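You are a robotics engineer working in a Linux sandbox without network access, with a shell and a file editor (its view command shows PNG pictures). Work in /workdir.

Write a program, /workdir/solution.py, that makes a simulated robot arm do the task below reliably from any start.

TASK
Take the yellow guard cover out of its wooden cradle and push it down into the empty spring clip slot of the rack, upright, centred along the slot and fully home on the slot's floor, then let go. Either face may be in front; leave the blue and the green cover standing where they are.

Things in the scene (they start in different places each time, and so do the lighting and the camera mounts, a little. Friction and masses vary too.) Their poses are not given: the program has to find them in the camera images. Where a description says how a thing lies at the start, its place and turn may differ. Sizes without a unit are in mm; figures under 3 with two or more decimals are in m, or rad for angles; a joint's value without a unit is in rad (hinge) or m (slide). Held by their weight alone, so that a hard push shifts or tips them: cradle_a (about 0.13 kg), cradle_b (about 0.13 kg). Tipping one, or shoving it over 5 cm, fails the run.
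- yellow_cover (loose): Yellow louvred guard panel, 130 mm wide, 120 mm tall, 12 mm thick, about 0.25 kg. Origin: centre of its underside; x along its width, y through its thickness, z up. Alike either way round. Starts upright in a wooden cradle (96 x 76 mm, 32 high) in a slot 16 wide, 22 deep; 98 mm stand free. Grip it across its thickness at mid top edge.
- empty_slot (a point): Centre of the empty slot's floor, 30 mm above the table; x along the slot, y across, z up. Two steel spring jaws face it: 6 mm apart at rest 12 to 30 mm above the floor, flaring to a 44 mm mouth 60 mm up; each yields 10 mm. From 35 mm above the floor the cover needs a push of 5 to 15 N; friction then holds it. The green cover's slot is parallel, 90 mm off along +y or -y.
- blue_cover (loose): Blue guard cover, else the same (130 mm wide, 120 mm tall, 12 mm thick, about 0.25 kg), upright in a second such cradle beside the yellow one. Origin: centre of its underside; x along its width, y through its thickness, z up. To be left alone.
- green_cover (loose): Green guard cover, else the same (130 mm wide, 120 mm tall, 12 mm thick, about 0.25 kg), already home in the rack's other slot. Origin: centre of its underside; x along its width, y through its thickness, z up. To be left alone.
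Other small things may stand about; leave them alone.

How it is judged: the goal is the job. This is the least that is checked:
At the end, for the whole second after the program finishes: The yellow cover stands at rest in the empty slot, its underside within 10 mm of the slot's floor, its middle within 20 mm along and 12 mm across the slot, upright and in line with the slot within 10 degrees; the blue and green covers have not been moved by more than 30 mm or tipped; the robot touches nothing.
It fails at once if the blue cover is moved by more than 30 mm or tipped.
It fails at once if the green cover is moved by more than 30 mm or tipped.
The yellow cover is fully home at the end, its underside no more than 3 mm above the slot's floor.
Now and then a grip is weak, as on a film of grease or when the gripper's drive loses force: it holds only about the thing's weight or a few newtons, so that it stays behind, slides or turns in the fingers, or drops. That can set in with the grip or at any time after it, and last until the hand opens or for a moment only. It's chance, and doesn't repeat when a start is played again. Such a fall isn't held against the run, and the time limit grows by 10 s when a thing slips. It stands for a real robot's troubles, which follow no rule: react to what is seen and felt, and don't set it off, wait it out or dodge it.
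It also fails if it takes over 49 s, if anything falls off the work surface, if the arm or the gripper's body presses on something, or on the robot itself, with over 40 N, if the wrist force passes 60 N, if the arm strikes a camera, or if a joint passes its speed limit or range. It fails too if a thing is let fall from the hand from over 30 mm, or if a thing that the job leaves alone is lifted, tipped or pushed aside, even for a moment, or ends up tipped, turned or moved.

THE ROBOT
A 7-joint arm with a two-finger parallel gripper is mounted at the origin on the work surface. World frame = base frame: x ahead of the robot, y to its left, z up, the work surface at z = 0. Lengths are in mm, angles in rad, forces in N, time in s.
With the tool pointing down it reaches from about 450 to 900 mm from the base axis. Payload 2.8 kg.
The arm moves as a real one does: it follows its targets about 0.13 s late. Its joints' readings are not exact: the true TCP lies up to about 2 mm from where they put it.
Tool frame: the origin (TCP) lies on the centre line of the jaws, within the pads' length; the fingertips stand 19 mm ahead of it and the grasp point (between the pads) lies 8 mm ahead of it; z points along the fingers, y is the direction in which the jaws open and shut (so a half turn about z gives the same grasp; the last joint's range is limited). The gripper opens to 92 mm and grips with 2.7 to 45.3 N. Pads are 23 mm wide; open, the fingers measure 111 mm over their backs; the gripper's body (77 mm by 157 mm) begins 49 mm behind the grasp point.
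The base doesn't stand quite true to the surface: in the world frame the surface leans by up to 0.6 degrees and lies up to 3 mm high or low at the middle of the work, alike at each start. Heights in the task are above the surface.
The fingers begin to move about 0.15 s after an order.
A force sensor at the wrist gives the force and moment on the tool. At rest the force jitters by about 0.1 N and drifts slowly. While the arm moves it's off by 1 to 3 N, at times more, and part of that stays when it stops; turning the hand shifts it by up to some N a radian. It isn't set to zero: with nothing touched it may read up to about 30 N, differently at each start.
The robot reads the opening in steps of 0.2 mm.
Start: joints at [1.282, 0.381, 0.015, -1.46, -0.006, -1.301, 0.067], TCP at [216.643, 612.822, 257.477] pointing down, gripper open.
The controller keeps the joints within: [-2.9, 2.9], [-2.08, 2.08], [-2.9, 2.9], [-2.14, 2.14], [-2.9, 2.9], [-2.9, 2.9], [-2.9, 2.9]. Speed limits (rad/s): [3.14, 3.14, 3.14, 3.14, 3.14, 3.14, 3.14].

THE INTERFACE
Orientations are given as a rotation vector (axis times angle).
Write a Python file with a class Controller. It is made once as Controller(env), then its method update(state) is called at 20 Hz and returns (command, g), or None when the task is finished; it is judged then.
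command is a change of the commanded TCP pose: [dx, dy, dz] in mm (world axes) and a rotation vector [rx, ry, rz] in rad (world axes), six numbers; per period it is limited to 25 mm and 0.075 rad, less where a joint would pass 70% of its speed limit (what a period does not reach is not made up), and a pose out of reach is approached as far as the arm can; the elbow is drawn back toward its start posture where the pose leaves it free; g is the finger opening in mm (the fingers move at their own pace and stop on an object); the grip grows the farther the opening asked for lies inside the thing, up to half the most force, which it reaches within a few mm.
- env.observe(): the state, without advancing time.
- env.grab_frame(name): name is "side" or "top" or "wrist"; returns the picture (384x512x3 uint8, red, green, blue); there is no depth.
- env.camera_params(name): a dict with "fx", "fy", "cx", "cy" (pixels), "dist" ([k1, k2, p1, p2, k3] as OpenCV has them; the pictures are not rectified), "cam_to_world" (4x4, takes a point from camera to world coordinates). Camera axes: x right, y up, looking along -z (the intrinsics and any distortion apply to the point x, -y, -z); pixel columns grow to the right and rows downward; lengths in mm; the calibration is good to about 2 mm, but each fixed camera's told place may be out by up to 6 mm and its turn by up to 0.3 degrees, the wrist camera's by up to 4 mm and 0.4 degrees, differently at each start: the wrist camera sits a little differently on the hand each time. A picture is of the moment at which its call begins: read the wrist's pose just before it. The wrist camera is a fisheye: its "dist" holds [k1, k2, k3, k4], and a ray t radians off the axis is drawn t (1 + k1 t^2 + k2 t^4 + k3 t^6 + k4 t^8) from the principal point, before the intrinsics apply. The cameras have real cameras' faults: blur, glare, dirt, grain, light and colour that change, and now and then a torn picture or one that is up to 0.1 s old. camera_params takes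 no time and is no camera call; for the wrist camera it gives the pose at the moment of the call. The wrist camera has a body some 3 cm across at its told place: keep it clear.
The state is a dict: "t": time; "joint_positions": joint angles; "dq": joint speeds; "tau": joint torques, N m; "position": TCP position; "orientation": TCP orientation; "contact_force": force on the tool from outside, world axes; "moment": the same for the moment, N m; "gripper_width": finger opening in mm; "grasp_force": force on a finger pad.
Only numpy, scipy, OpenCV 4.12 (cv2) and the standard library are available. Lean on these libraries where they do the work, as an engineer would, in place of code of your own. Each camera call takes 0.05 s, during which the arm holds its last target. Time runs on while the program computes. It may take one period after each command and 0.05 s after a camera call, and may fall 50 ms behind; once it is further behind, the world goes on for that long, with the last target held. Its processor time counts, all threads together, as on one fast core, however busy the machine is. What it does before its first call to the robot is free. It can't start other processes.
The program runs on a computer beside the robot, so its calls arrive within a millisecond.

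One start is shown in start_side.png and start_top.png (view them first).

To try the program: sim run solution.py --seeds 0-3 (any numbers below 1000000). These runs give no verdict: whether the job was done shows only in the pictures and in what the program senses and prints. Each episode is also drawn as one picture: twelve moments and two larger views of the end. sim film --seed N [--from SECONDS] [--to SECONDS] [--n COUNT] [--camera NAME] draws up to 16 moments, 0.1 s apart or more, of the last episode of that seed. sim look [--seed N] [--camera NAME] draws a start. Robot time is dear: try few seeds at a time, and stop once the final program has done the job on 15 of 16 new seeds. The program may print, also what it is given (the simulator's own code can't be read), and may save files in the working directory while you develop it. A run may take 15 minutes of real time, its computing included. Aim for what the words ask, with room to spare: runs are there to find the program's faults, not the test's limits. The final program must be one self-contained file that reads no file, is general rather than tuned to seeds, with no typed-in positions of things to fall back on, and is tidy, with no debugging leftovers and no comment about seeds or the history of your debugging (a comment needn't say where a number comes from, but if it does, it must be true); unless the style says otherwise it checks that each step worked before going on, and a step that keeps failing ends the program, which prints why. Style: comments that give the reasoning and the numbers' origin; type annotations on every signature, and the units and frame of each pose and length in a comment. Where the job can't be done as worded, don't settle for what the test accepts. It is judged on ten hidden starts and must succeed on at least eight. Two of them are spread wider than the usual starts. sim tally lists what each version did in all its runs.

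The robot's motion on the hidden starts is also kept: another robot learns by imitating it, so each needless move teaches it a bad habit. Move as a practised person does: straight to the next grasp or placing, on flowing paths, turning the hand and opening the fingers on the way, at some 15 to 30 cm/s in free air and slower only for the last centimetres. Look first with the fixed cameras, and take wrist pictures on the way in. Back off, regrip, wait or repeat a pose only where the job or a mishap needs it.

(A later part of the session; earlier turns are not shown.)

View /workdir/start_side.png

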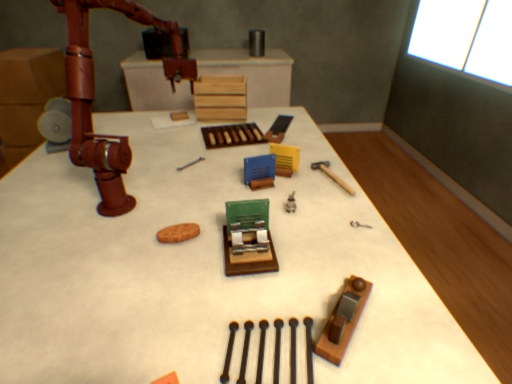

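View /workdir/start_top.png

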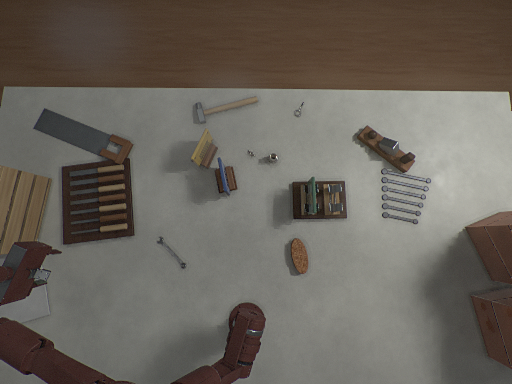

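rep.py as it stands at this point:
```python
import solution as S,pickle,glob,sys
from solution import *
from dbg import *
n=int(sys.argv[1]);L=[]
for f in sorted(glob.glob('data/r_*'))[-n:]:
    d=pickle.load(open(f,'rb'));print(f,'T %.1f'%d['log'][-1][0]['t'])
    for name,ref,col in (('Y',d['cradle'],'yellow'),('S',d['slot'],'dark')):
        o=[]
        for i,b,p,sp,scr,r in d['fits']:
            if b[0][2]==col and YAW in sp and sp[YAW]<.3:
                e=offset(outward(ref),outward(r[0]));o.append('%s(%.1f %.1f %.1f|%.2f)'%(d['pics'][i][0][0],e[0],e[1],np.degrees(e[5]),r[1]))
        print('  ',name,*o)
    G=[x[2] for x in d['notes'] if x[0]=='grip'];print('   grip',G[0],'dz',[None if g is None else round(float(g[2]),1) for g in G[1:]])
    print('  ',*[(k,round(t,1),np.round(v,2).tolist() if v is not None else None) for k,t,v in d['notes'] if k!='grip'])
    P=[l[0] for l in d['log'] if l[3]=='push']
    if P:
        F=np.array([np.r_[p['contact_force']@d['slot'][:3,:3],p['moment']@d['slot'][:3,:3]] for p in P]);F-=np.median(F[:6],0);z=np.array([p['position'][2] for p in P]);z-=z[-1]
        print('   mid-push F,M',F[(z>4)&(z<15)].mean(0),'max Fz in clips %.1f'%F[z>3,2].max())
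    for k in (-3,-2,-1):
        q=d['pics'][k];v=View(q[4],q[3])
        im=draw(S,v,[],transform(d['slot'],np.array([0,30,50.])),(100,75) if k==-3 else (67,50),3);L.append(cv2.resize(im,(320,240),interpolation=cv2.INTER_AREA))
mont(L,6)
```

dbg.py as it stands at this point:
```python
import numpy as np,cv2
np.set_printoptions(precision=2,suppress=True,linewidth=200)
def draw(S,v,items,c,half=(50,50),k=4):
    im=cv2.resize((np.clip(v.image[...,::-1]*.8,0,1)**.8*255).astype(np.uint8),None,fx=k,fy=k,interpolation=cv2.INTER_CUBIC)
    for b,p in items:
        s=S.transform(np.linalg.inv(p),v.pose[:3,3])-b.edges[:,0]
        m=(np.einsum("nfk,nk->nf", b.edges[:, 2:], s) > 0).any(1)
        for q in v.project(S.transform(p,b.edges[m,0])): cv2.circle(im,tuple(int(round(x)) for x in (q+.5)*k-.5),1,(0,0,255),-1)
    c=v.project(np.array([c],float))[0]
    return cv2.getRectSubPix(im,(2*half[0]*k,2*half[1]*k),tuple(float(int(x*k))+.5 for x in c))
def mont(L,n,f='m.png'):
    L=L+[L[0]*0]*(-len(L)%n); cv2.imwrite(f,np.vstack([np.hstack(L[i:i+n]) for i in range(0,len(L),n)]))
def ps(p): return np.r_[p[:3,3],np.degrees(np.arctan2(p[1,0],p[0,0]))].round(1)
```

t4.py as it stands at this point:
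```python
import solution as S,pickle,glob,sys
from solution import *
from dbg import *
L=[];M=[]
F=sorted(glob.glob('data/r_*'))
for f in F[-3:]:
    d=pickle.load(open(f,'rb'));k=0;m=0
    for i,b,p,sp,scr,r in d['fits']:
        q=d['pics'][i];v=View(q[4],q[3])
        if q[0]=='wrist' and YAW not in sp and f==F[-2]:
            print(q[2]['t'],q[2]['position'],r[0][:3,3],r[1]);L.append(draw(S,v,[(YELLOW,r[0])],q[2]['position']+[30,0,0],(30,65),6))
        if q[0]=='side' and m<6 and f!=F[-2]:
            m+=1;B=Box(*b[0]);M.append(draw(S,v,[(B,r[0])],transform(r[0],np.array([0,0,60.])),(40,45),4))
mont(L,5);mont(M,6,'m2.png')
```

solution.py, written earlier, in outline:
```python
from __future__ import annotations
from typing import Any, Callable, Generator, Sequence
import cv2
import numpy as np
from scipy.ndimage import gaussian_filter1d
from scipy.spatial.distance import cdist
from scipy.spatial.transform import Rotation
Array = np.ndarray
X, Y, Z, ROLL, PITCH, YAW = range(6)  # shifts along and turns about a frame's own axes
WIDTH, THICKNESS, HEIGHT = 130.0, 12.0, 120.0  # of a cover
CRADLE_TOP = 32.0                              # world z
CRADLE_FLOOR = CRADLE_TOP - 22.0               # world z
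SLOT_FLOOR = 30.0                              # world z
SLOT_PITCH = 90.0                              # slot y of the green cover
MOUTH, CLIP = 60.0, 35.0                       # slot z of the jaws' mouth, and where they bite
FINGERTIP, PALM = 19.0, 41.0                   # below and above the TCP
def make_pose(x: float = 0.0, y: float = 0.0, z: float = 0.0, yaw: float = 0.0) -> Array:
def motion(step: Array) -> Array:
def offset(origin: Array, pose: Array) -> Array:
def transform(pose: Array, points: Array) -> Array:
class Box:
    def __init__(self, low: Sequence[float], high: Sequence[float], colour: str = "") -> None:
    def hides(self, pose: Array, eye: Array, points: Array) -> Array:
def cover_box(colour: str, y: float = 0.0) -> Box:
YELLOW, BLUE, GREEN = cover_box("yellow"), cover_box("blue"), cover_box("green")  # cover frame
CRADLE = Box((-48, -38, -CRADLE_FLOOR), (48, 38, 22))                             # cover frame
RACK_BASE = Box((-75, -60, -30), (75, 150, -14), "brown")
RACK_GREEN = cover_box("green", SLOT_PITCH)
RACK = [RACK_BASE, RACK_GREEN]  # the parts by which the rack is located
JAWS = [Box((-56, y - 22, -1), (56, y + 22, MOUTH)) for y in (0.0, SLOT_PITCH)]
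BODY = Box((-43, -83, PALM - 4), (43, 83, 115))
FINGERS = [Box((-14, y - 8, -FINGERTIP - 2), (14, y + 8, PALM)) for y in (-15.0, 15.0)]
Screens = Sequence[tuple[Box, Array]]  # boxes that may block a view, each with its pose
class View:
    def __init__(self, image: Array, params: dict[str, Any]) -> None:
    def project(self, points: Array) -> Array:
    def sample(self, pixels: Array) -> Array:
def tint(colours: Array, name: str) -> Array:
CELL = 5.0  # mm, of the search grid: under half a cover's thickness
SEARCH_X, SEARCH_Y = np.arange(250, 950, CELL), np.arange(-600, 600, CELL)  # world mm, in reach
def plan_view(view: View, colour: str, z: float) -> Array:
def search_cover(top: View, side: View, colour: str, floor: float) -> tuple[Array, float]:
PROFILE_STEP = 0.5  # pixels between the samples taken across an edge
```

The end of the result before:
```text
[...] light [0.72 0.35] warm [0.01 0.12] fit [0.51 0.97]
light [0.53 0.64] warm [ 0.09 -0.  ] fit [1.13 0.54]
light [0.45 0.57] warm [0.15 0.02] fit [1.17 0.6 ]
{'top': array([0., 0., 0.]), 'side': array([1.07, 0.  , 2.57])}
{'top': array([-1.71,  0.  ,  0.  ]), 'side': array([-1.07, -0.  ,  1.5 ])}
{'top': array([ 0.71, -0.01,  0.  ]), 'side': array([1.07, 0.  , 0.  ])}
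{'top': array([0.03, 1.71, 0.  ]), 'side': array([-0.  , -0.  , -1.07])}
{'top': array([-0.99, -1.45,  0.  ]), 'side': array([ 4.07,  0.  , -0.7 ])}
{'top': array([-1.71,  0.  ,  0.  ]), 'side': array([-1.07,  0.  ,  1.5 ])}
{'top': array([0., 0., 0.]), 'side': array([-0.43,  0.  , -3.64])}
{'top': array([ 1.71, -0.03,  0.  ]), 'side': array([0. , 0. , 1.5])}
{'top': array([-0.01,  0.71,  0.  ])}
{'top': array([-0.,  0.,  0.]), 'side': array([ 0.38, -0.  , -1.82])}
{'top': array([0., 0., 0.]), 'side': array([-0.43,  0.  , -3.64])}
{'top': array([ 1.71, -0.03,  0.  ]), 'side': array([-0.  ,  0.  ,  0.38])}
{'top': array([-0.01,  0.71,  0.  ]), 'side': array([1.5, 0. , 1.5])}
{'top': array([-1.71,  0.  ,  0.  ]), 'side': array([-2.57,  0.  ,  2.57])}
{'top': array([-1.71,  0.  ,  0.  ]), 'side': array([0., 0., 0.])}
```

```bash
cd /workdir; sim run solution.py --seeds 300-307 | grep -v drawn; sim tally | tail -1
```

```text
seed 300: ran (10.57 s, 0.27 s of it while the program computed)
  peaks (forces smoothed over 0.04 s; joint_speed as a share of its limit): {'wrist_N': 23.31, 'joint_speed': 0.24}
  printed:
    The slot's floor is felt, +3.5 mm from its expected height.
    The yellow cover is home.
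seed 301: ran (11.03 s, 0.38 s of it while the program computed)
  peaks (forces smoothed over 0.04 s; joint_speed as a share of its limit): {'wrist_N': 20.64, 'joint_speed': 0.29}
  printed:
    The slot's floor is felt, +0.1 mm from its expected height.
    The yellow cover is home.
seed 302: ran (10.05 s, 0.15 s of it while the program computed)
  peaks (forces smoothed over 0.04 s; joint_speed as a share of its limit): {'wrist_N': 22.22, 'joint_speed': 0.21}
  printed:
    The slot's floor is felt, -0.6 mm from its expected height.
    The yellow cover is home.
seed 303: ran (10.58 s, 0.28 s of it while the program computed)
  peaks (forces smoothed over 0.04 s; joint_speed as a share of its limit): {'wrist_N': 22.65, 'joint_speed': 0.23}
  printed:
    The cover has slid in the fingers.
    The cover has slid in the fingers.
    The slot's floor is felt, -1.7 mm from its expected height.
    The yellow cover is home.
seed 304: ran (10.27 s, 0.27 s of it while the program computed)
  peaks (forces smoothed over 0.04 s; joint_speed as a share of its limit): {'wrist_N': 24.13, 'joint_speed': 0.36}
  printed:
    The slot's floor is felt, -0.1 mm from its expected height.
    The yellow cover is home.
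seed 305: ran (10.52 s, 0.23 s of it while the program computed)
  peaks (forces smoothed over 0.04 s; joint_speed as a share of its limit): {'wrist_N': 25.05, 'joint_speed': 0.17}
  printed:
    The cover has slid in the fingers.
    The slot's floor is felt, -3.4 mm from its expected height.
    The yellow cover is home.
seed 306: ran (10.06 s, 0.16 s of it while the program computed)
  peaks (forces smoothed over 0.04 s; joint_speed as a share of its limit): {'wrist_N': 26.82, 'joint_speed': 0.42}
  printed:
    The slot's floor is felt, -0.5 mm from its expected height.
    The yellow cover is home.
seed 307: ran (11.41 s, 0.21 s of it while the program computed)
  peaks (forces smoothed over 0.04 s; joint_speed as a share of its limit): {'wrist_N': 24.13, 'joint_speed': 0.17}
  printed:
    The cover has slid in the fingers.
    The slot's floor is felt, +19.2 mm from its expected height.
    The yellow cover is home.
8 run
version 17, solution.py as it stands: 8 runs, on seeds 300-307; peak wrist force 27 N, highest fall 0 mm, largest shift of a thing to be left alone 3 mm
```

```bash
cd /workdir; sed -i "s/'dark'/'brown'/" rep.py; cat solution.py wrap.txt > dev.py; for s in 300 303 305 307; do sim run dev.py --seeds $s | grep -v drawn; done; python3 rep.py 4; cat > t4.py <<'E'
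import solution as S,pickle,glob,sys
from solution import *
from dbg import *
L=[]
for f in sorted(glob.glob('data/r_*'))[-3:]:
    d=pickle.load(open(f,'rb'));R=[]
    for i,b,p,sp,scr,r in d['fits']:
        q=d['pics'][i];v=View(q[4],q[3])
        if q[0]=='wrist' and YAW not in sp: R.append(draw(S,v,[(YELLOW,r[0])],q[2]['position']+30*r[0][:3,0],(24,55),5));print(round(r[1],2),end=' ')
    print();L+=(R+[R[0]*0]*8)[:8]
mont(L,8,'m2.png')
E
python3 t4.py
```

View /workdir/m2.png

```text
seed 300: ran (11.01 s, 0.31 s of it while the program computed)
  peaks (forces smoothed over 0.04 s; joint_speed as a share of its limit): {'wrist_N': 25.34, 'joint_speed': 0.23}
  printed:
    The slot's floor is felt, -1.1 mm from its expected height.
    The yellow cover is home.
    slot [ 474.6 -264.1   30.    -8.8] cradle [586.9  -8.9  10.  -22. ]
1 run
seed 303: ran (10.6 s, 0.25 s of it while the program computed)
  peaks (forces smoothed over 0.04 s; joint_speed as a share of its limit): {'wrist_N': 20.1, 'joint_speed': 0.23}
  printed:
    The slot's floor is felt, -0.2 mm from its expected height.
    The yellow cover is home.
    slot [ 601.1 -257.2   30.    -7.2] cradle [391.2 195.8  10.  -15.2]
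1 run
seed 305: ran (10.85 s, 0.3 s of it while the program computed)
  peaks (forces smoothed over 0.04 s; joint_speed as a share of its limit): {'wrist_N': 22.91, 'joint_speed': 0.17}
  printed:
    The slot's floor is felt, -4.8 mm from its expected height.
    The yellow cover is home.
    slot [ 510.6 -244.4   30.     2.6] cradle [489.5 289.7  10.   17.4]
1 run
seed 307: ran (10.56 s, 0.16 s of it while the program computed)
  peaks (forces smoothed over 0.04 s; joint_speed as a share of its limit): {'wrist_N': 22.1, 'joint_speed': 0.17}
  printed:
    The slot's floor is felt, -0.5 mm from its expected height.
    The yellow cover is home.
    slot [ 687.4 -188.1   30.    15.1] cradle [608.7 115.   10.   19.3]
1 run
data/r_1799219380_474_-8.pkl T 9.5
   Y t(-1.3 -0.0 0.3|0.62) w(2.0 -0.3 -0.0|0.43) w(2.2 -0.1 -0.8|0.32) w(-0.0 0.5 -0.3|0.81)
   S t(-1.3 2.1 0.0|1.13) t(-2.7 166.4 0.2|0.54) t(-1.3 2.1 0.0|1.09) w(0.0 -0.2 0.0|0.94) w(0.3 0.0 0.0|0.71) w(0.0 0.0 -0.7|0.68)
   grip [-1.13  0.38 -0.  ] dz [0.0, 2.3, 0.0, -0.0, 0.0, 0.0, -2.3]
   ('swing', 6.3, -0.01) ('push', 8.5, [1.0, -1.11]) ('stand', 9.5, [1.56, 0.0, 5.5, 0.0, 0.0, 0.0])
   mid-push F,M [-0.28 -0.65  1.63 -0.11 -0.04  0.36] max Fz in clips 14.8
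data/r_1799219394_601_195.pkl T 9.1
   Y t(2.4 3.2 -0.7|0.58) w(-0.2 1.3 -0.1|0.78) w(-0.0 0.0 -0.0|0.67) w(0.0 -1.0 0.8|0.84)
   S t(0.0 2.9 -1.0|0.94) t(1.2 169.6 -0.4|0.48) t(0.1 4.6 -1.0|0.78) w(0.0 0.0 -0.3|1.22) w(0.0 -0.0 0.0|0.92) w(-0.0 1.3 0.3|0.86)
   grip [-2.58 -0.25  0.  ] dz [0.0, -2.3, -2.3, -2.3, -1.8, 0.0, 0.0]
   ('swing', 6.1, 0.0) ('push', 8.2, [1.0, -0.17]) ('stand', 9.1, [-1.49, -0.0, 0.33, 0.0, 0.0, -0.0])
   mid-push F,M [-0.35 -1.08  1.49 -0.12  0.   -0.  ] max Fz in clips 13.7
data/r_1799219414_510_289.pkl T 9.3
   Y t(1.7 3.7 0.2|0.59) w(-0.2 -0.0 0.4|0.64) w(0.0 0.2 -0.0|0.54) w(0.0 -0.1 -0.3|0.71)
   S t(2.5 6.8 -0.9|1.11) t(6.1 171.1 -1.5|0.59) t(0.8 6.9 -0.9|1.06) w(2.0 -0.0 -0.2|0.92) w(0.0 0.2 -0.0|0.72) w(-0.3 -1.4 1.0|0.66)
   grip [-0.88  0.    0.  ] dz [0.0, 0.0, 0.0, 0.0, -0.6, -2.3, -2.3]
   ('swing', 6.0, 0.01) ('push', 8.3, [1.0, -4.83]) ('stand', 9.3, [0.0, 0.0, 2.08, 0.0, 0.0, 0.0])
   mid-push F,M [-0.3   0.43  1.39  0.03 -0.01 -0.13] max Fz in clips 11.3
data/r_1799219430_687_115.pkl T 9.1
   Y t(-2.3 9.8 -0.5|0.74) w(0.9 -0.7 -0.0|0.79) w(0.0 1.0 0.0|0.63) w(-0.8 0.0 0.2|0.66)
   S t(-1.3 11.9 -1.6|0.99) t(5.1 176.2 -3.4|0.58) t(-3.0 11.9 -1.6|0.80) w(1.3 1.3 -1.0|0.96) w(-0.0 -0.3 -0.0|0.90) w(0.0 0.0 0.1|0.89)
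   grip [-1.71  0.25 -0.  ] dz [-0.0, -0.0, 0.0, 0.0, 3.4, 2.3, 2.3]
   ('swing', 5.8, -0.0) ('push', 8.1, [1.0, -0.46]) ('stand', 9.1, [0.0, 0.0, 5.5, 0.0, 0.0, 0.0])
   mid-push F,M [-0.18 -0.05  0.79  0.07 -0.02 -0.33] max Fz in clips 6.8
1.14 1.15 1.1 1.09 1.1 1.11 1.07 1.07 
0.98 0.98 1.08 1.06 1.09 1.04 1.06 1.05 
0.92 0.93 0.95 0.91 0.94 0.88 0.89 0.92
```

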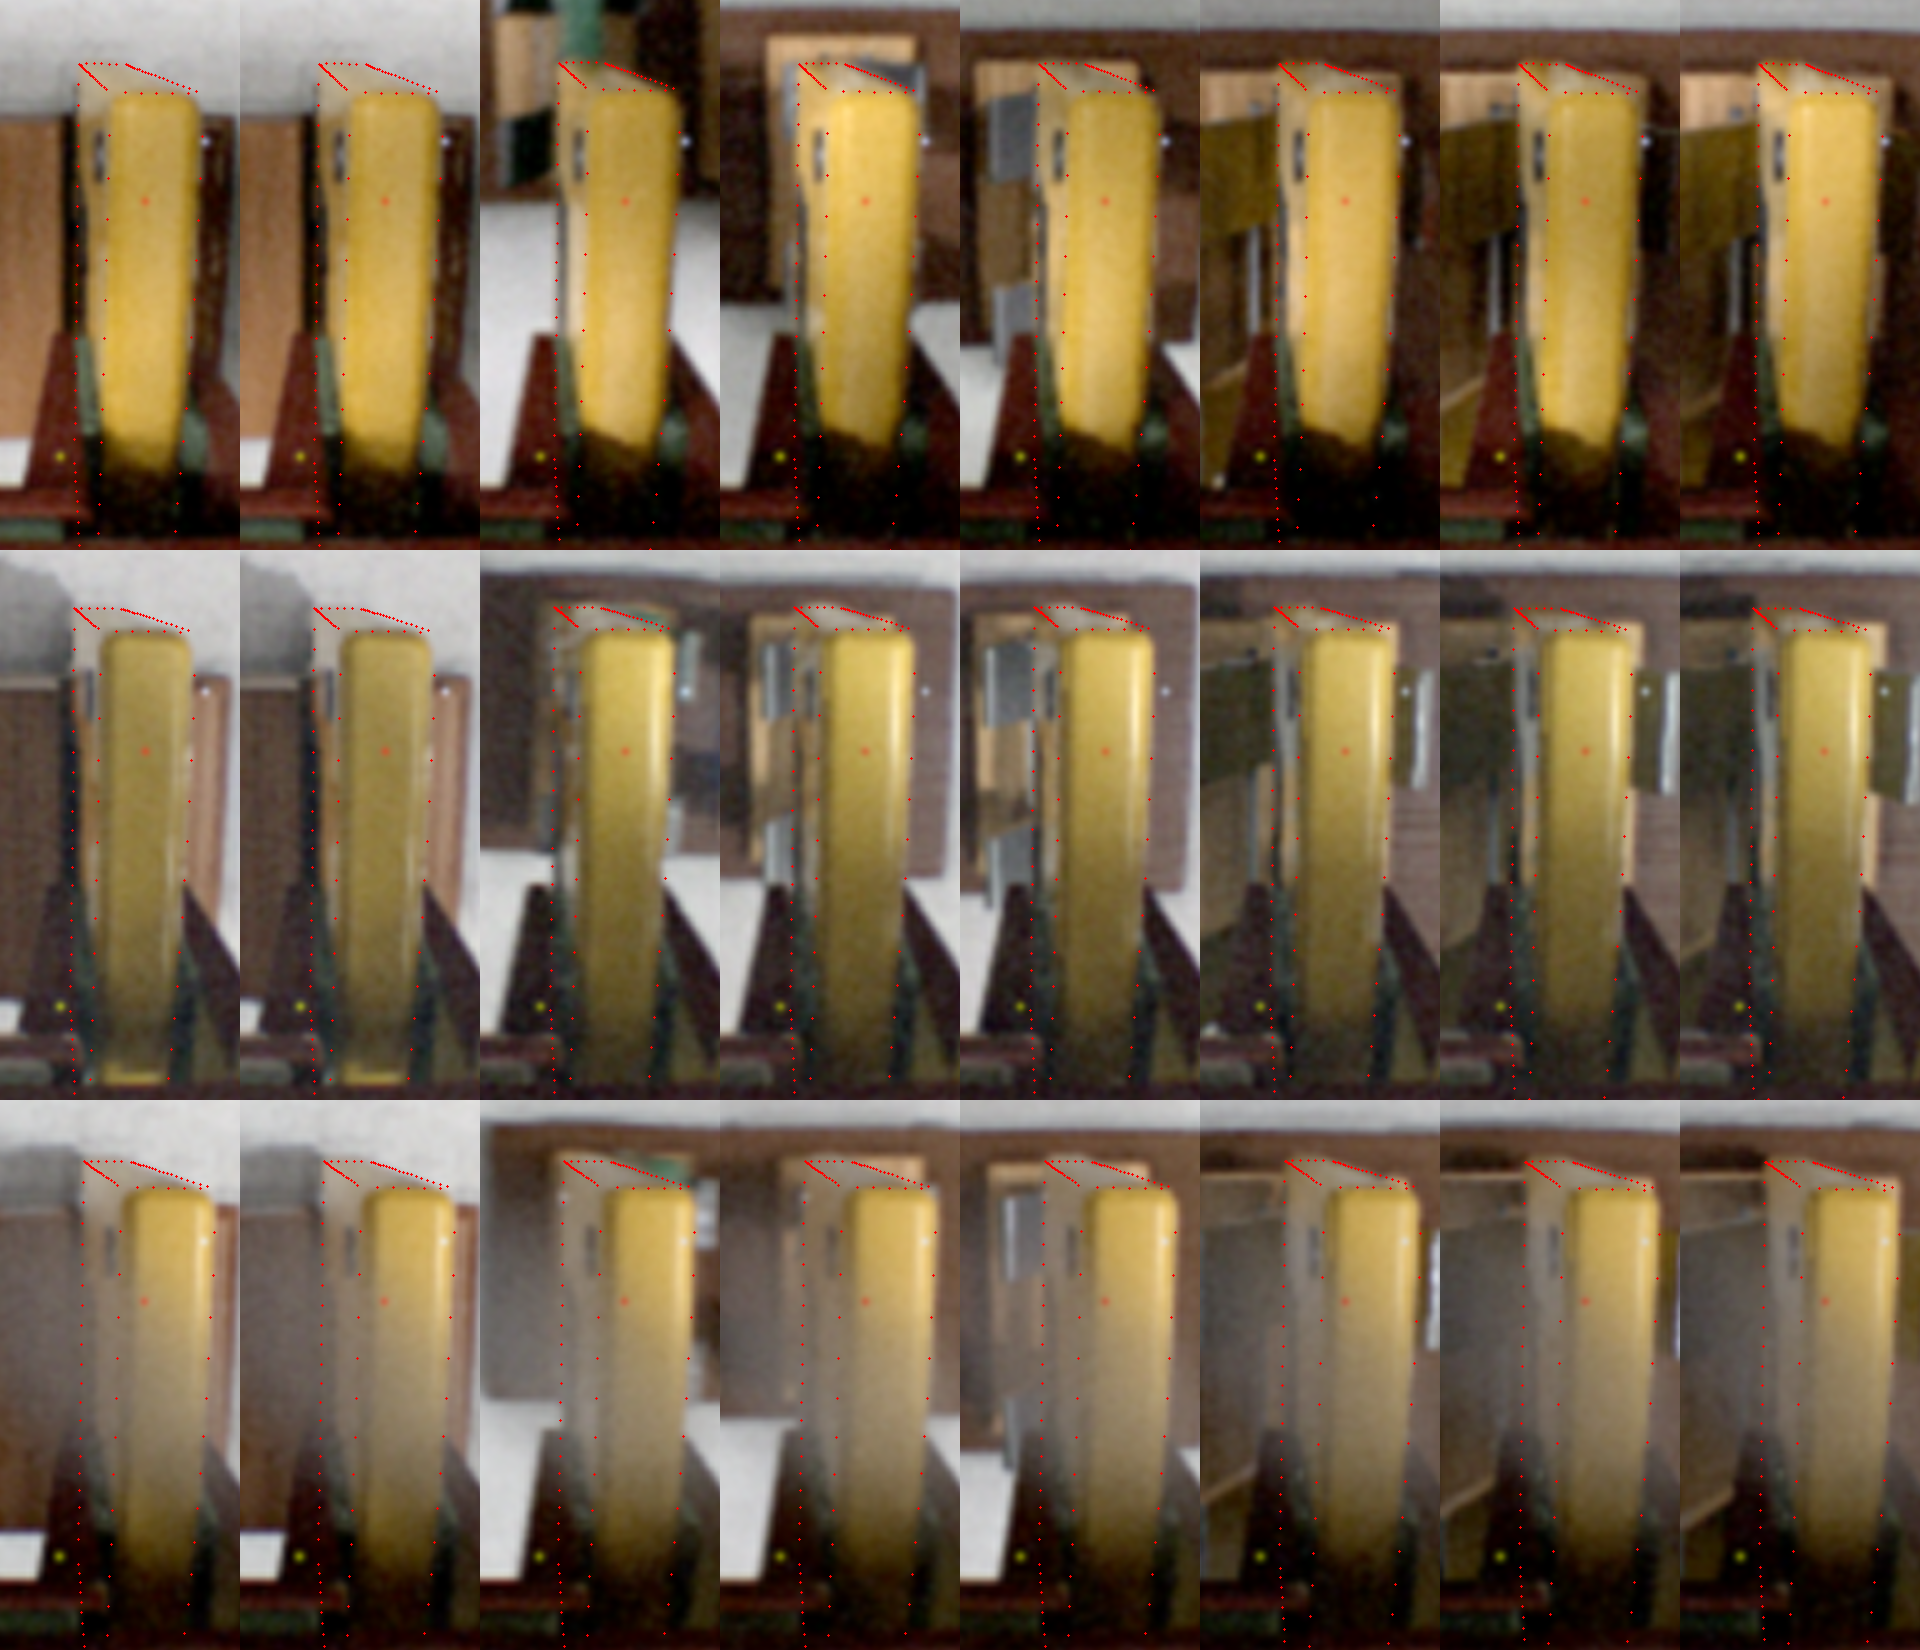

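```bash
cd /workdir; cat > t11.py <<'E'
import pickle,glob,cv2,numpy as np,dbg
n=0;L=[]
for f in sorted(glob.glob('data/r_*')):
    d=pickle.load(open(f,'rb'))
    for q in d['pics']:
        g=cv2.blur(q[4].astype(np.float32).mean(2),(5,1));e=abs(np.diff(g,axis=0)).mean(1)
        r=e[2:-2]/(np.maximum(e[:-4],e[4:])+.3);n+=1
        if r.max()>1.6 and q[0]=='wrist': print(f[-12:],q[0],round(q[2]['t'],1),r.argmax()+2,r.max());L.append(q[4][...,::-1])
print(n)
if L: dbg.mont(L[:6],3)
for f in sorted(glob.glob('data/r_*'))[-4:]:
    d=pickle.load(open(f,'rb'));z0=[l[0] for l in d['log'] if l[3]=='carry'][0]['position'][2]+20
    k=[i for i,l in enumerate(d['log']) if l[3]=='push'];f0=np.median([d['log'][i][0]['contact_force'][2] for i in k[:6]])
    print(z0,' '.join('%.1f:%.0f'%(l[0]['position'][2]-z0,l[0]['contact_force'][2]-f0) for l in d['log'][k[10]:k[-1]+7]))
E
python3 t11.py
```

View /workdir/m.png

```text
_577_190.pkl wrist 2.3 261 2.9801219
_577_190.pkl wrist 2.5 261 2.813622
_577_190.pkl wrist 2.8 261 2.8503911
_577_190.pkl wrist 3.8 65 1.743628
_577_190.pkl wrist 4.2 66 1.8064477
_577_190.pkl wrist 6.1 185 2.1342027
_577_190.pkl wrist 6.6 172 2.0322514
_577_190.pkl wrist 6.8 178 1.8542045
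_577_190.pkl wrist 7.6 153 2.5255036
_577_190.pkl wrist 8.9 154 2.1394095
_577_190.pkl wrist 9.0 234 2.155122
_577_190.pkl wrist 10.0 234 2.0502276
_577_190.pkl wrist 10.1 195 2.0040345
_577_190.pkl wrist 11.1 156 2.0720382
_577_190.pkl wrist 11.2 183 2.2046807
_577_190.pkl wrist 12.3 156 2.2710068
_577_190.pkl wrist 12.4 157 1.9994929
_577_190.pkl wrist 13.0 184 2.390489
_661_321.pkl wrist 2.0 260 2.6026218
_661_321.pkl wrist 2.2 260 2.612644
_661_321.pkl wrist 2.4 260 2.5529902
_661_321.pkl wrist 3.5 28 1.9628903
_661_321.pkl wrist 5.9 71 1.6123192
_661_321.pkl wrist 7.5 156 1.6592554
_661_321.pkl wrist 7.7 155 2.0933363
_661_321.pkl wrist 7.9 155 2.307091
_661_321.pkl wrist 8.9 155 1.7579442
_661_321.pkl wrist 9.0 155 1.7833142
_661_321.pkl wrist 10.1 239 2.0585234
_661_321.pkl wrist 10.2 239 1.7485352
_661_321.pkl wrist 11.3 156 1.7969213
_661_321.pkl wrist 11.4 156 1.7995979
_661_321.pkl wrist 12.6 157 1.7075152
_661_321.pkl wrist 12.7 157 1.7951777
_661_321.pkl wrist 14.6 260 2.5891535
_538_132.pkl wrist 2.3 262 1.8236521
_538_132.pkl wrist 2.6 262 2.38033
_538_132.pkl wrist 2.8 262 2.342309
_538_132.pkl wrist 3.9 163 1.9792722
_538_132.pkl wrist 4.3 160 3.0070405
_538_132.pkl wrist 5.5 158 1.6754986
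_538_132.pkl wrist 6.0 337 1.7176493
_538_132.pkl wrist 6.2 127 2.271835
_538_132.pkl wrist 7.0 155 2.839128
_538_132.pkl wrist 7.2 154 2.4592476
_538_132.pkl wrist 7.4 154 2.5864503
_538_132.pkl wrist 7.6 154 2.7649164
_538_132.pkl wrist 10.3 169 2.1848328
_538_132.pkl wrist 10.4 158 2.1305647
_538_132.pkl wrist 13.2 158 2.3452172
_538_132.pkl wrist 13.3 158 2.2070909
_538_132.pkl wrist 16.1 158 2.1172366
_538_132.pkl wrist 16.2 158 2.222692
_538_132.pkl wrist 19.0 158 2.2674344
_538_132.pkl wrist 19.1 158 2.2821026
_538_132.pkl wrist 20.7 262 2.5665843
_514_329.pkl wrist 2.1 259 1.7946627
_514_329.pkl wrist 2.4 259 2.127787
_514_329.pkl wrist 2.5 259 2.2947242
_514_329.pkl wrist 3.6 171 1.621625
_514_329.pkl wrist 4.0 41 1.6142845
_514_329.pkl wrist 5.8 247 1.7675605
_514_329.pkl wrist 8.3 165 1.7153318
_514_329.pkl wrist 8.8 156 2.1865687
_514_329.pkl wrist 9.0 154 1.8722272
_514_329.pkl wrist 9.8 153 2.3200889
_514_329.pkl wrist 9.9 153 2.3824952
_514_329.pkl wrist 11.0 153 2.2224846
_514_329.pkl wrist 11.1 153 2.304432
_514_329.pkl wrist 12.4 259 2.302476
_514_329.pkl wrist 2.1 259 1.8157725
_514_329.pkl wrist 2.3 259 1.9836847
_514_329.pkl wrist 2.5 259 2.200336
_514_329.pkl wrist 3.8 247 1.6123873
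_514_329.pkl wrist 6.1 169 1.7725451
_514_329.pkl wrist 6.6 150 1.9212235
_514_329.pkl wrist 6.8 153 1.9493452
_514_329.pkl wrist 7.9 154 1.9316789
_514_329.pkl wrist 8.1 153 2.2539294
_514_329.pkl wrist 8.3 153 2.2604334
_514_329.pkl wrist 9.7 154 2.9363873
_538_133.pkl wrist 2.4 262 2.0351493
_538_133.pkl wrist 2.7 262 2.3015795
_538_133.pkl wrist 2.9 262 2.44556
_538_133.pkl wrist 4.1 163 1.903032
_538_133.pkl wrist 5.5 117 2.528799
_538_133.pkl wrist 6.0 176 1.9101464
_538_133.pkl wrist 6.2 156 1.855764
_538_133.pkl wrist 7.3 154 2.3572946
_538_133.pkl wrist 7.5 154 2.3122294
_538_133.pkl wrist 7.7 154 2.2650113
_538_133.pkl wrist 8.9 262 2.411851
_661_320.pkl wrist 2.0 260 2.612219
_661_320.pkl wrist 2.3 260 2.6601543
_661_320.pkl wrist 2.5 260 2.7754333
_661_320.pkl wrist 3.7 28 1.9079926
_661_320.pkl wrist 7.7 236 1.7481421
_661_320.pkl wrist 7.9 155 2.0075006
_661_320.pkl wrist 8.1 155 2.0592458
_661_320.pkl wrist 9.5 260 2.721655
_577_190.pkl wrist 2.3 261 3.0738463
_577_190.pkl wrist 2.5 261 2.7680333
_577_190.pkl wrist 2.8 261 3.1515903
_577_190.pkl wrist 4.0 173 1.7862968
_577_190.pkl wrist 6.1 203 2.1869075
_577_190.pkl wrist 6.6 182 1.9708928
_577_190.pkl wrist 6.8 177 2.0872123
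_577_190.pkl wrist 7.8 154 2.2987845
_577_190.pkl wrist 8.0 153 2.5190823
_577_190.pkl wrist 8.3 153 2.3244364
_577_190.pkl wrist 9.7 261 3.109031
_679_251.pkl wrist 2.2 251 3.107376
_679_251.pkl wrist 2.4 251 3.1640136
_679_251.pkl wrist 2.6 251 3.1886837
_679_251.pkl wrist 3.9 176 1.6210486
_679_251.pkl wrist 5.5 189 1.602401
_679_251.pkl wrist 6.1 216 1.9935235
_679_251.pkl wrist 7.1 212 1.7168788
_679_251.pkl wrist 7.3 241 1.6417065
_679_251.pkl wrist 8.9 251 3.1063113
9_564_31.pkl wrist 2.9 253 2.1555445
9_564_31.pkl wrist 3.2 253 2.2716682
9_564_31.pkl wrist 3.4 253 2.1681857
9_564_31.pkl wrist 6.3 201 1.9914435
9_564_31.pkl wrist 6.8 188 2.842438
9_564_31.pkl wrist 7.0 183 2.392273
9_564_31.pkl wrist 8.1 191 2.795542
9_564_31.pkl wrist 8.3 192 2.479665
9_564_31.pkl wrist 8.5 192 2.3726168
9_564_31.pkl wrist 9.7 252 2.4853196
8_455_28.pkl wrist 2.8 326 2.8602672
8_455_28.pkl wrist 3.1 331 2.4608815
8_455_28.pkl wrist 3.3 351 2.565879
8_455_28.pkl wrist 4.5 308 2.5682871
8_455_28.pkl wrist 5.3 294 1.9560994
8_455_28.pkl wrist 5.6 372 2.5182562
8_455_28.pkl wrist 5.8 305 1.9847035
8_455_28.pkl wrist 6.9 365 2.9693944
8_455_28.pkl wrist 8.5 365 2.4763744
8_455_28.pkl wrist 8.7 289 2.3865454
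8_455_28.pkl wrist 9.9 261 2.5883484
_602_126.pkl wrist 2.5 258 2.0436826
_602_126.pkl wrist 2.8 258 2.0375693
_602_126.pkl wrist 3.0 258 1.9984014
_602_126.pkl wrist 5.6 218 1.6366215
_602_126.pkl wrist 6.1 155 2.049045
_602_126.pkl wrist 6.3 202 1.6509174
_602_126.pkl wrist 14.2 147 2.3804505
_512_239.pkl wrist 2.1 260 3.8046076
_512_239.pkl wrist 2.4 260 3.6245427
_512_239.pkl wrist 2.6 260 3.0143025
_512_239.pkl wrist 3.9 195 2.251913
_512_239.pkl wrist 5.2 187 1.9519306
_512_239.pkl wrist 5.5 165 1.7799712
_512_239.pkl wrist 5.7 157 2.1909955
_512_239.pkl wrist 6.8 154 1.9780873
_512_239.pkl wrist 7.8 155 2.1160326
_512_239.pkl wrist 10.4 248 1.676683
_512_239.pkl wrist 11.3 163 1.7722719
_512_239.pkl wrist 11.6 260 2.1166592
_699_174.pkl wrist 2.4 259 2.6007025
_699_174.pkl wrist 2.7 259 2.533828
_699_174.pkl wrist 2.9 259 2.7353017
_699_174.pkl wrist 8.2 148 1.8394479
_699_174.pkl wrist 8.5 78 1.603067
_699_174.pkl wrist 9.6 151 2.7694542
_699_174.pkl wrist 9.8 151 2.0463536
_699_174.pkl wrist 10.0 151 2.269315
_699_174.pkl wrist 11.4 259 2.1489272
9_455_28.pkl wrist 2.8 326 2.8602672
9_455_28.pkl wrist 3.1 331 2.4608815
9_455_28.pkl wrist 3.3 351 2.565879
9_455_28.pkl wrist 4.5 308 2.5682871
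9_455_28.pkl wrist 5.3 294 1.9560994
9_455_28.pkl wrist 5.6 372 2.5182562
9_455_28.pkl wrist 5.8 305 1.9847035
9_455_28.pkl wrist 6.9 365 2.9693944
9_455_28.pkl wrist 9.7 261 2.8506548
_602_127.pkl wrist 2.6 258 2.0036223
_602_127.pkl wrist 2.8 258 2.1676695
_602_127.pkl wrist 3.1 258 1.9450336
_602_127.pkl wrist 6.2 155 2.3191507
_602_127.pkl wrist 6.4 196 1.7227061
_602_127.pkl wrist 9.6 258 2.1240442
_512_238.pkl wrist 2.2 260 3.62078
_512_238.pkl wrist 2.5 260 3.6134763
_512_238.pkl wrist 2.7 260 3.3729646
_512_238.pkl wrist 4.0 193 1.9135816
_512_238.pkl wrist 5.2 187 2.3786511
_512_238.pkl wrist 5.6 165 1.9318477
_512_238.pkl wrist 5.8 157 2.0511782
_512_238.pkl wrist 7.0 154 2.0838408
_512_238.pkl wrist 7.2 153 1.841089
_512_238.pkl wrist 8.8 260 3.242319
_539_132.pkl wrist 2.4 262 2.0287342
_539_132.pkl wrist 2.7 262 2.3305984
_539_132.pkl wrist 2.9 262 2.288406
_539_132.pkl wrist 4.1 162 2.231737
_539_132.pkl wrist 5.5 155 2.2499297
_539_132.pkl wrist 6.0 167 2.0845952
_539_132.pkl wrist 6.2 177 2.0529187
_539_132.pkl wrist 7.3 153 2.1597433
_539_132.pkl wrist 7.5 154 2.1014335
_539_132.pkl wrist 7.8 154 2.1076312
_539_132.pkl wrist 9.0 262 2.3186085
_563_211.pkl wrist 2.4 258 3.0442579
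_563_211.pkl wrist 2.7 258 3.0259576
_563_211.pkl wrist 2.9 258 3.1216834
_563_211.pkl wrist 9.6 258 2.6882386
0_474_-8.pkl wrist 3.0 260 3.0541961
0_474_-8.pkl wrist 3.2 260 2.9319417
0_474_-8.pkl wrist 3.5 260 3.049998
0_474_-8.pkl wrist 4.7 248 1.7315018
0_474_-8.pkl wrist 6.0 181 1.9380195
0_474_-8.pkl wrist 6.6 193 1.9448676
0_474_-8.pkl wrist 6.8 196 2.080549
0_474_-8.pkl wrist 7.8 154 2.0468688
0_474_-8.pkl wrist 8.0 153 2.1075962
0_474_-8.pkl wrist 8.3 153 2.2757764
0_474_-8.pkl wrist 9.6 195 2.2230124
_601_195.pkl wrist 2.1 255 1.7527837
_601_195.pkl wrist 2.4 255 1.8495432
_601_195.pkl wrist 2.5 255 2.0259979
_601_195.pkl wrist 3.8 244 1.971361
_601_195.pkl wrist 5.9 198 1.6747775
_601_195.pkl wrist 6.3 149 1.8222141
_601_195.pkl wrist 6.5 204 2.6794646
_601_195.pkl wrist 7.5 213 2.1478932
_601_195.pkl wrist 7.8 214 2.1524727
_601_195.pkl wrist 8.0 215 2.3200727
_601_195.pkl wrist 9.2 255 2.5573268
_510_289.pkl wrist 1.8 254 3.3648489
_510_289.pkl wrist 2.0 254 2.9069128
_510_289.pkl wrist 2.2 254 2.812096
_510_289.pkl wrist 7.5 137 2.082848
_510_289.pkl wrist 7.7 137 1.9645225
_510_289.pkl wrist 7.9 152 2.0074396
_510_289.pkl wrist 9.4 254 3.094022
_687_115.pkl wrist 2.4 253 1.9713182
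_687_115.pkl wrist 2.7 253 2.145207
_687_115.pkl wrist 2.9 253 2.0212748
_687_115.pkl wrist 5.6 208 1.9300064
_687_115.pkl wrist 6.1 153 2.3104424
_687_115.pkl wrist 6.3 153 2.4527156
_687_115.pkl wrist 7.3 235 2.131268
_687_115.pkl wrist 7.5 153 2.063597
_687_115.pkl wrist 7.8 153 2.197899
_687_115.pkl wrist 9.1 154 2.1936638
441
132.4430689462101 40.8:0 38.3:1 35.8:0 33.9:5 32.6:6 30.7:7 28.7:15 25.8:1 22.2:1 19.7:2 17.3:2 12.6:2 10.7:2 8.5:2 4.4:1 3.1:2 1.6:2 0.3:2 -1.0:9 -1.0:14 -1.0:20 -1.1:25 -1.1:28 -1.1:20 -1.0:13 -2.3:1 -2.4:4
134.2655535568872 39.1:0 36.5:1 34.4:3 33.3:7 31.6:7 29.7:14 26.5:2 22.8:2 20.1:2 17.6:2 12.9:1 11.0:2 8.9:2 4.4:1 2.9:1 1.3:1 -0.0:9 -0.1:15 -0.2:21 -0.2:23 -0.2:18 -0.1:16 -2.3:1 -2.9:4
132.9888368313859 42.3:-1 39.6:1 37.0:0 34.7:-0 32.9:5 31.6:6 29.6:6 27.5:3 23.6:0 20.7:1 18.2:1 13.5:1 11.6:3 9.4:2 5.1:0 3.6:1 2.1:2 -0.7:1 -1.2:5 -1.2:11 -1.8:11 -2.6:12 -3.6:12 -4.7:13 -4.8:22 -4.9:27 -4.8:19 -4.7:13 -6.0:1 -6.3:4
132.3629896124374 41.8:-0 39.1:-1 36.7:-0 34.4:2 33.5:6 32.0:6 30.0:7 27.8:2 23.3:-0 20.0:-0 17.4:1 12.8:1 11.0:1 9.0:0 4.8:1 3.4:1 2.1:2 0.8:1 -0.3:9 -0.3:12 -0.4:15 -0.4:19 -0.5:22 -0.5:24 -0.4:17 -0.3:12 -1.6:2 -1.5:3
```

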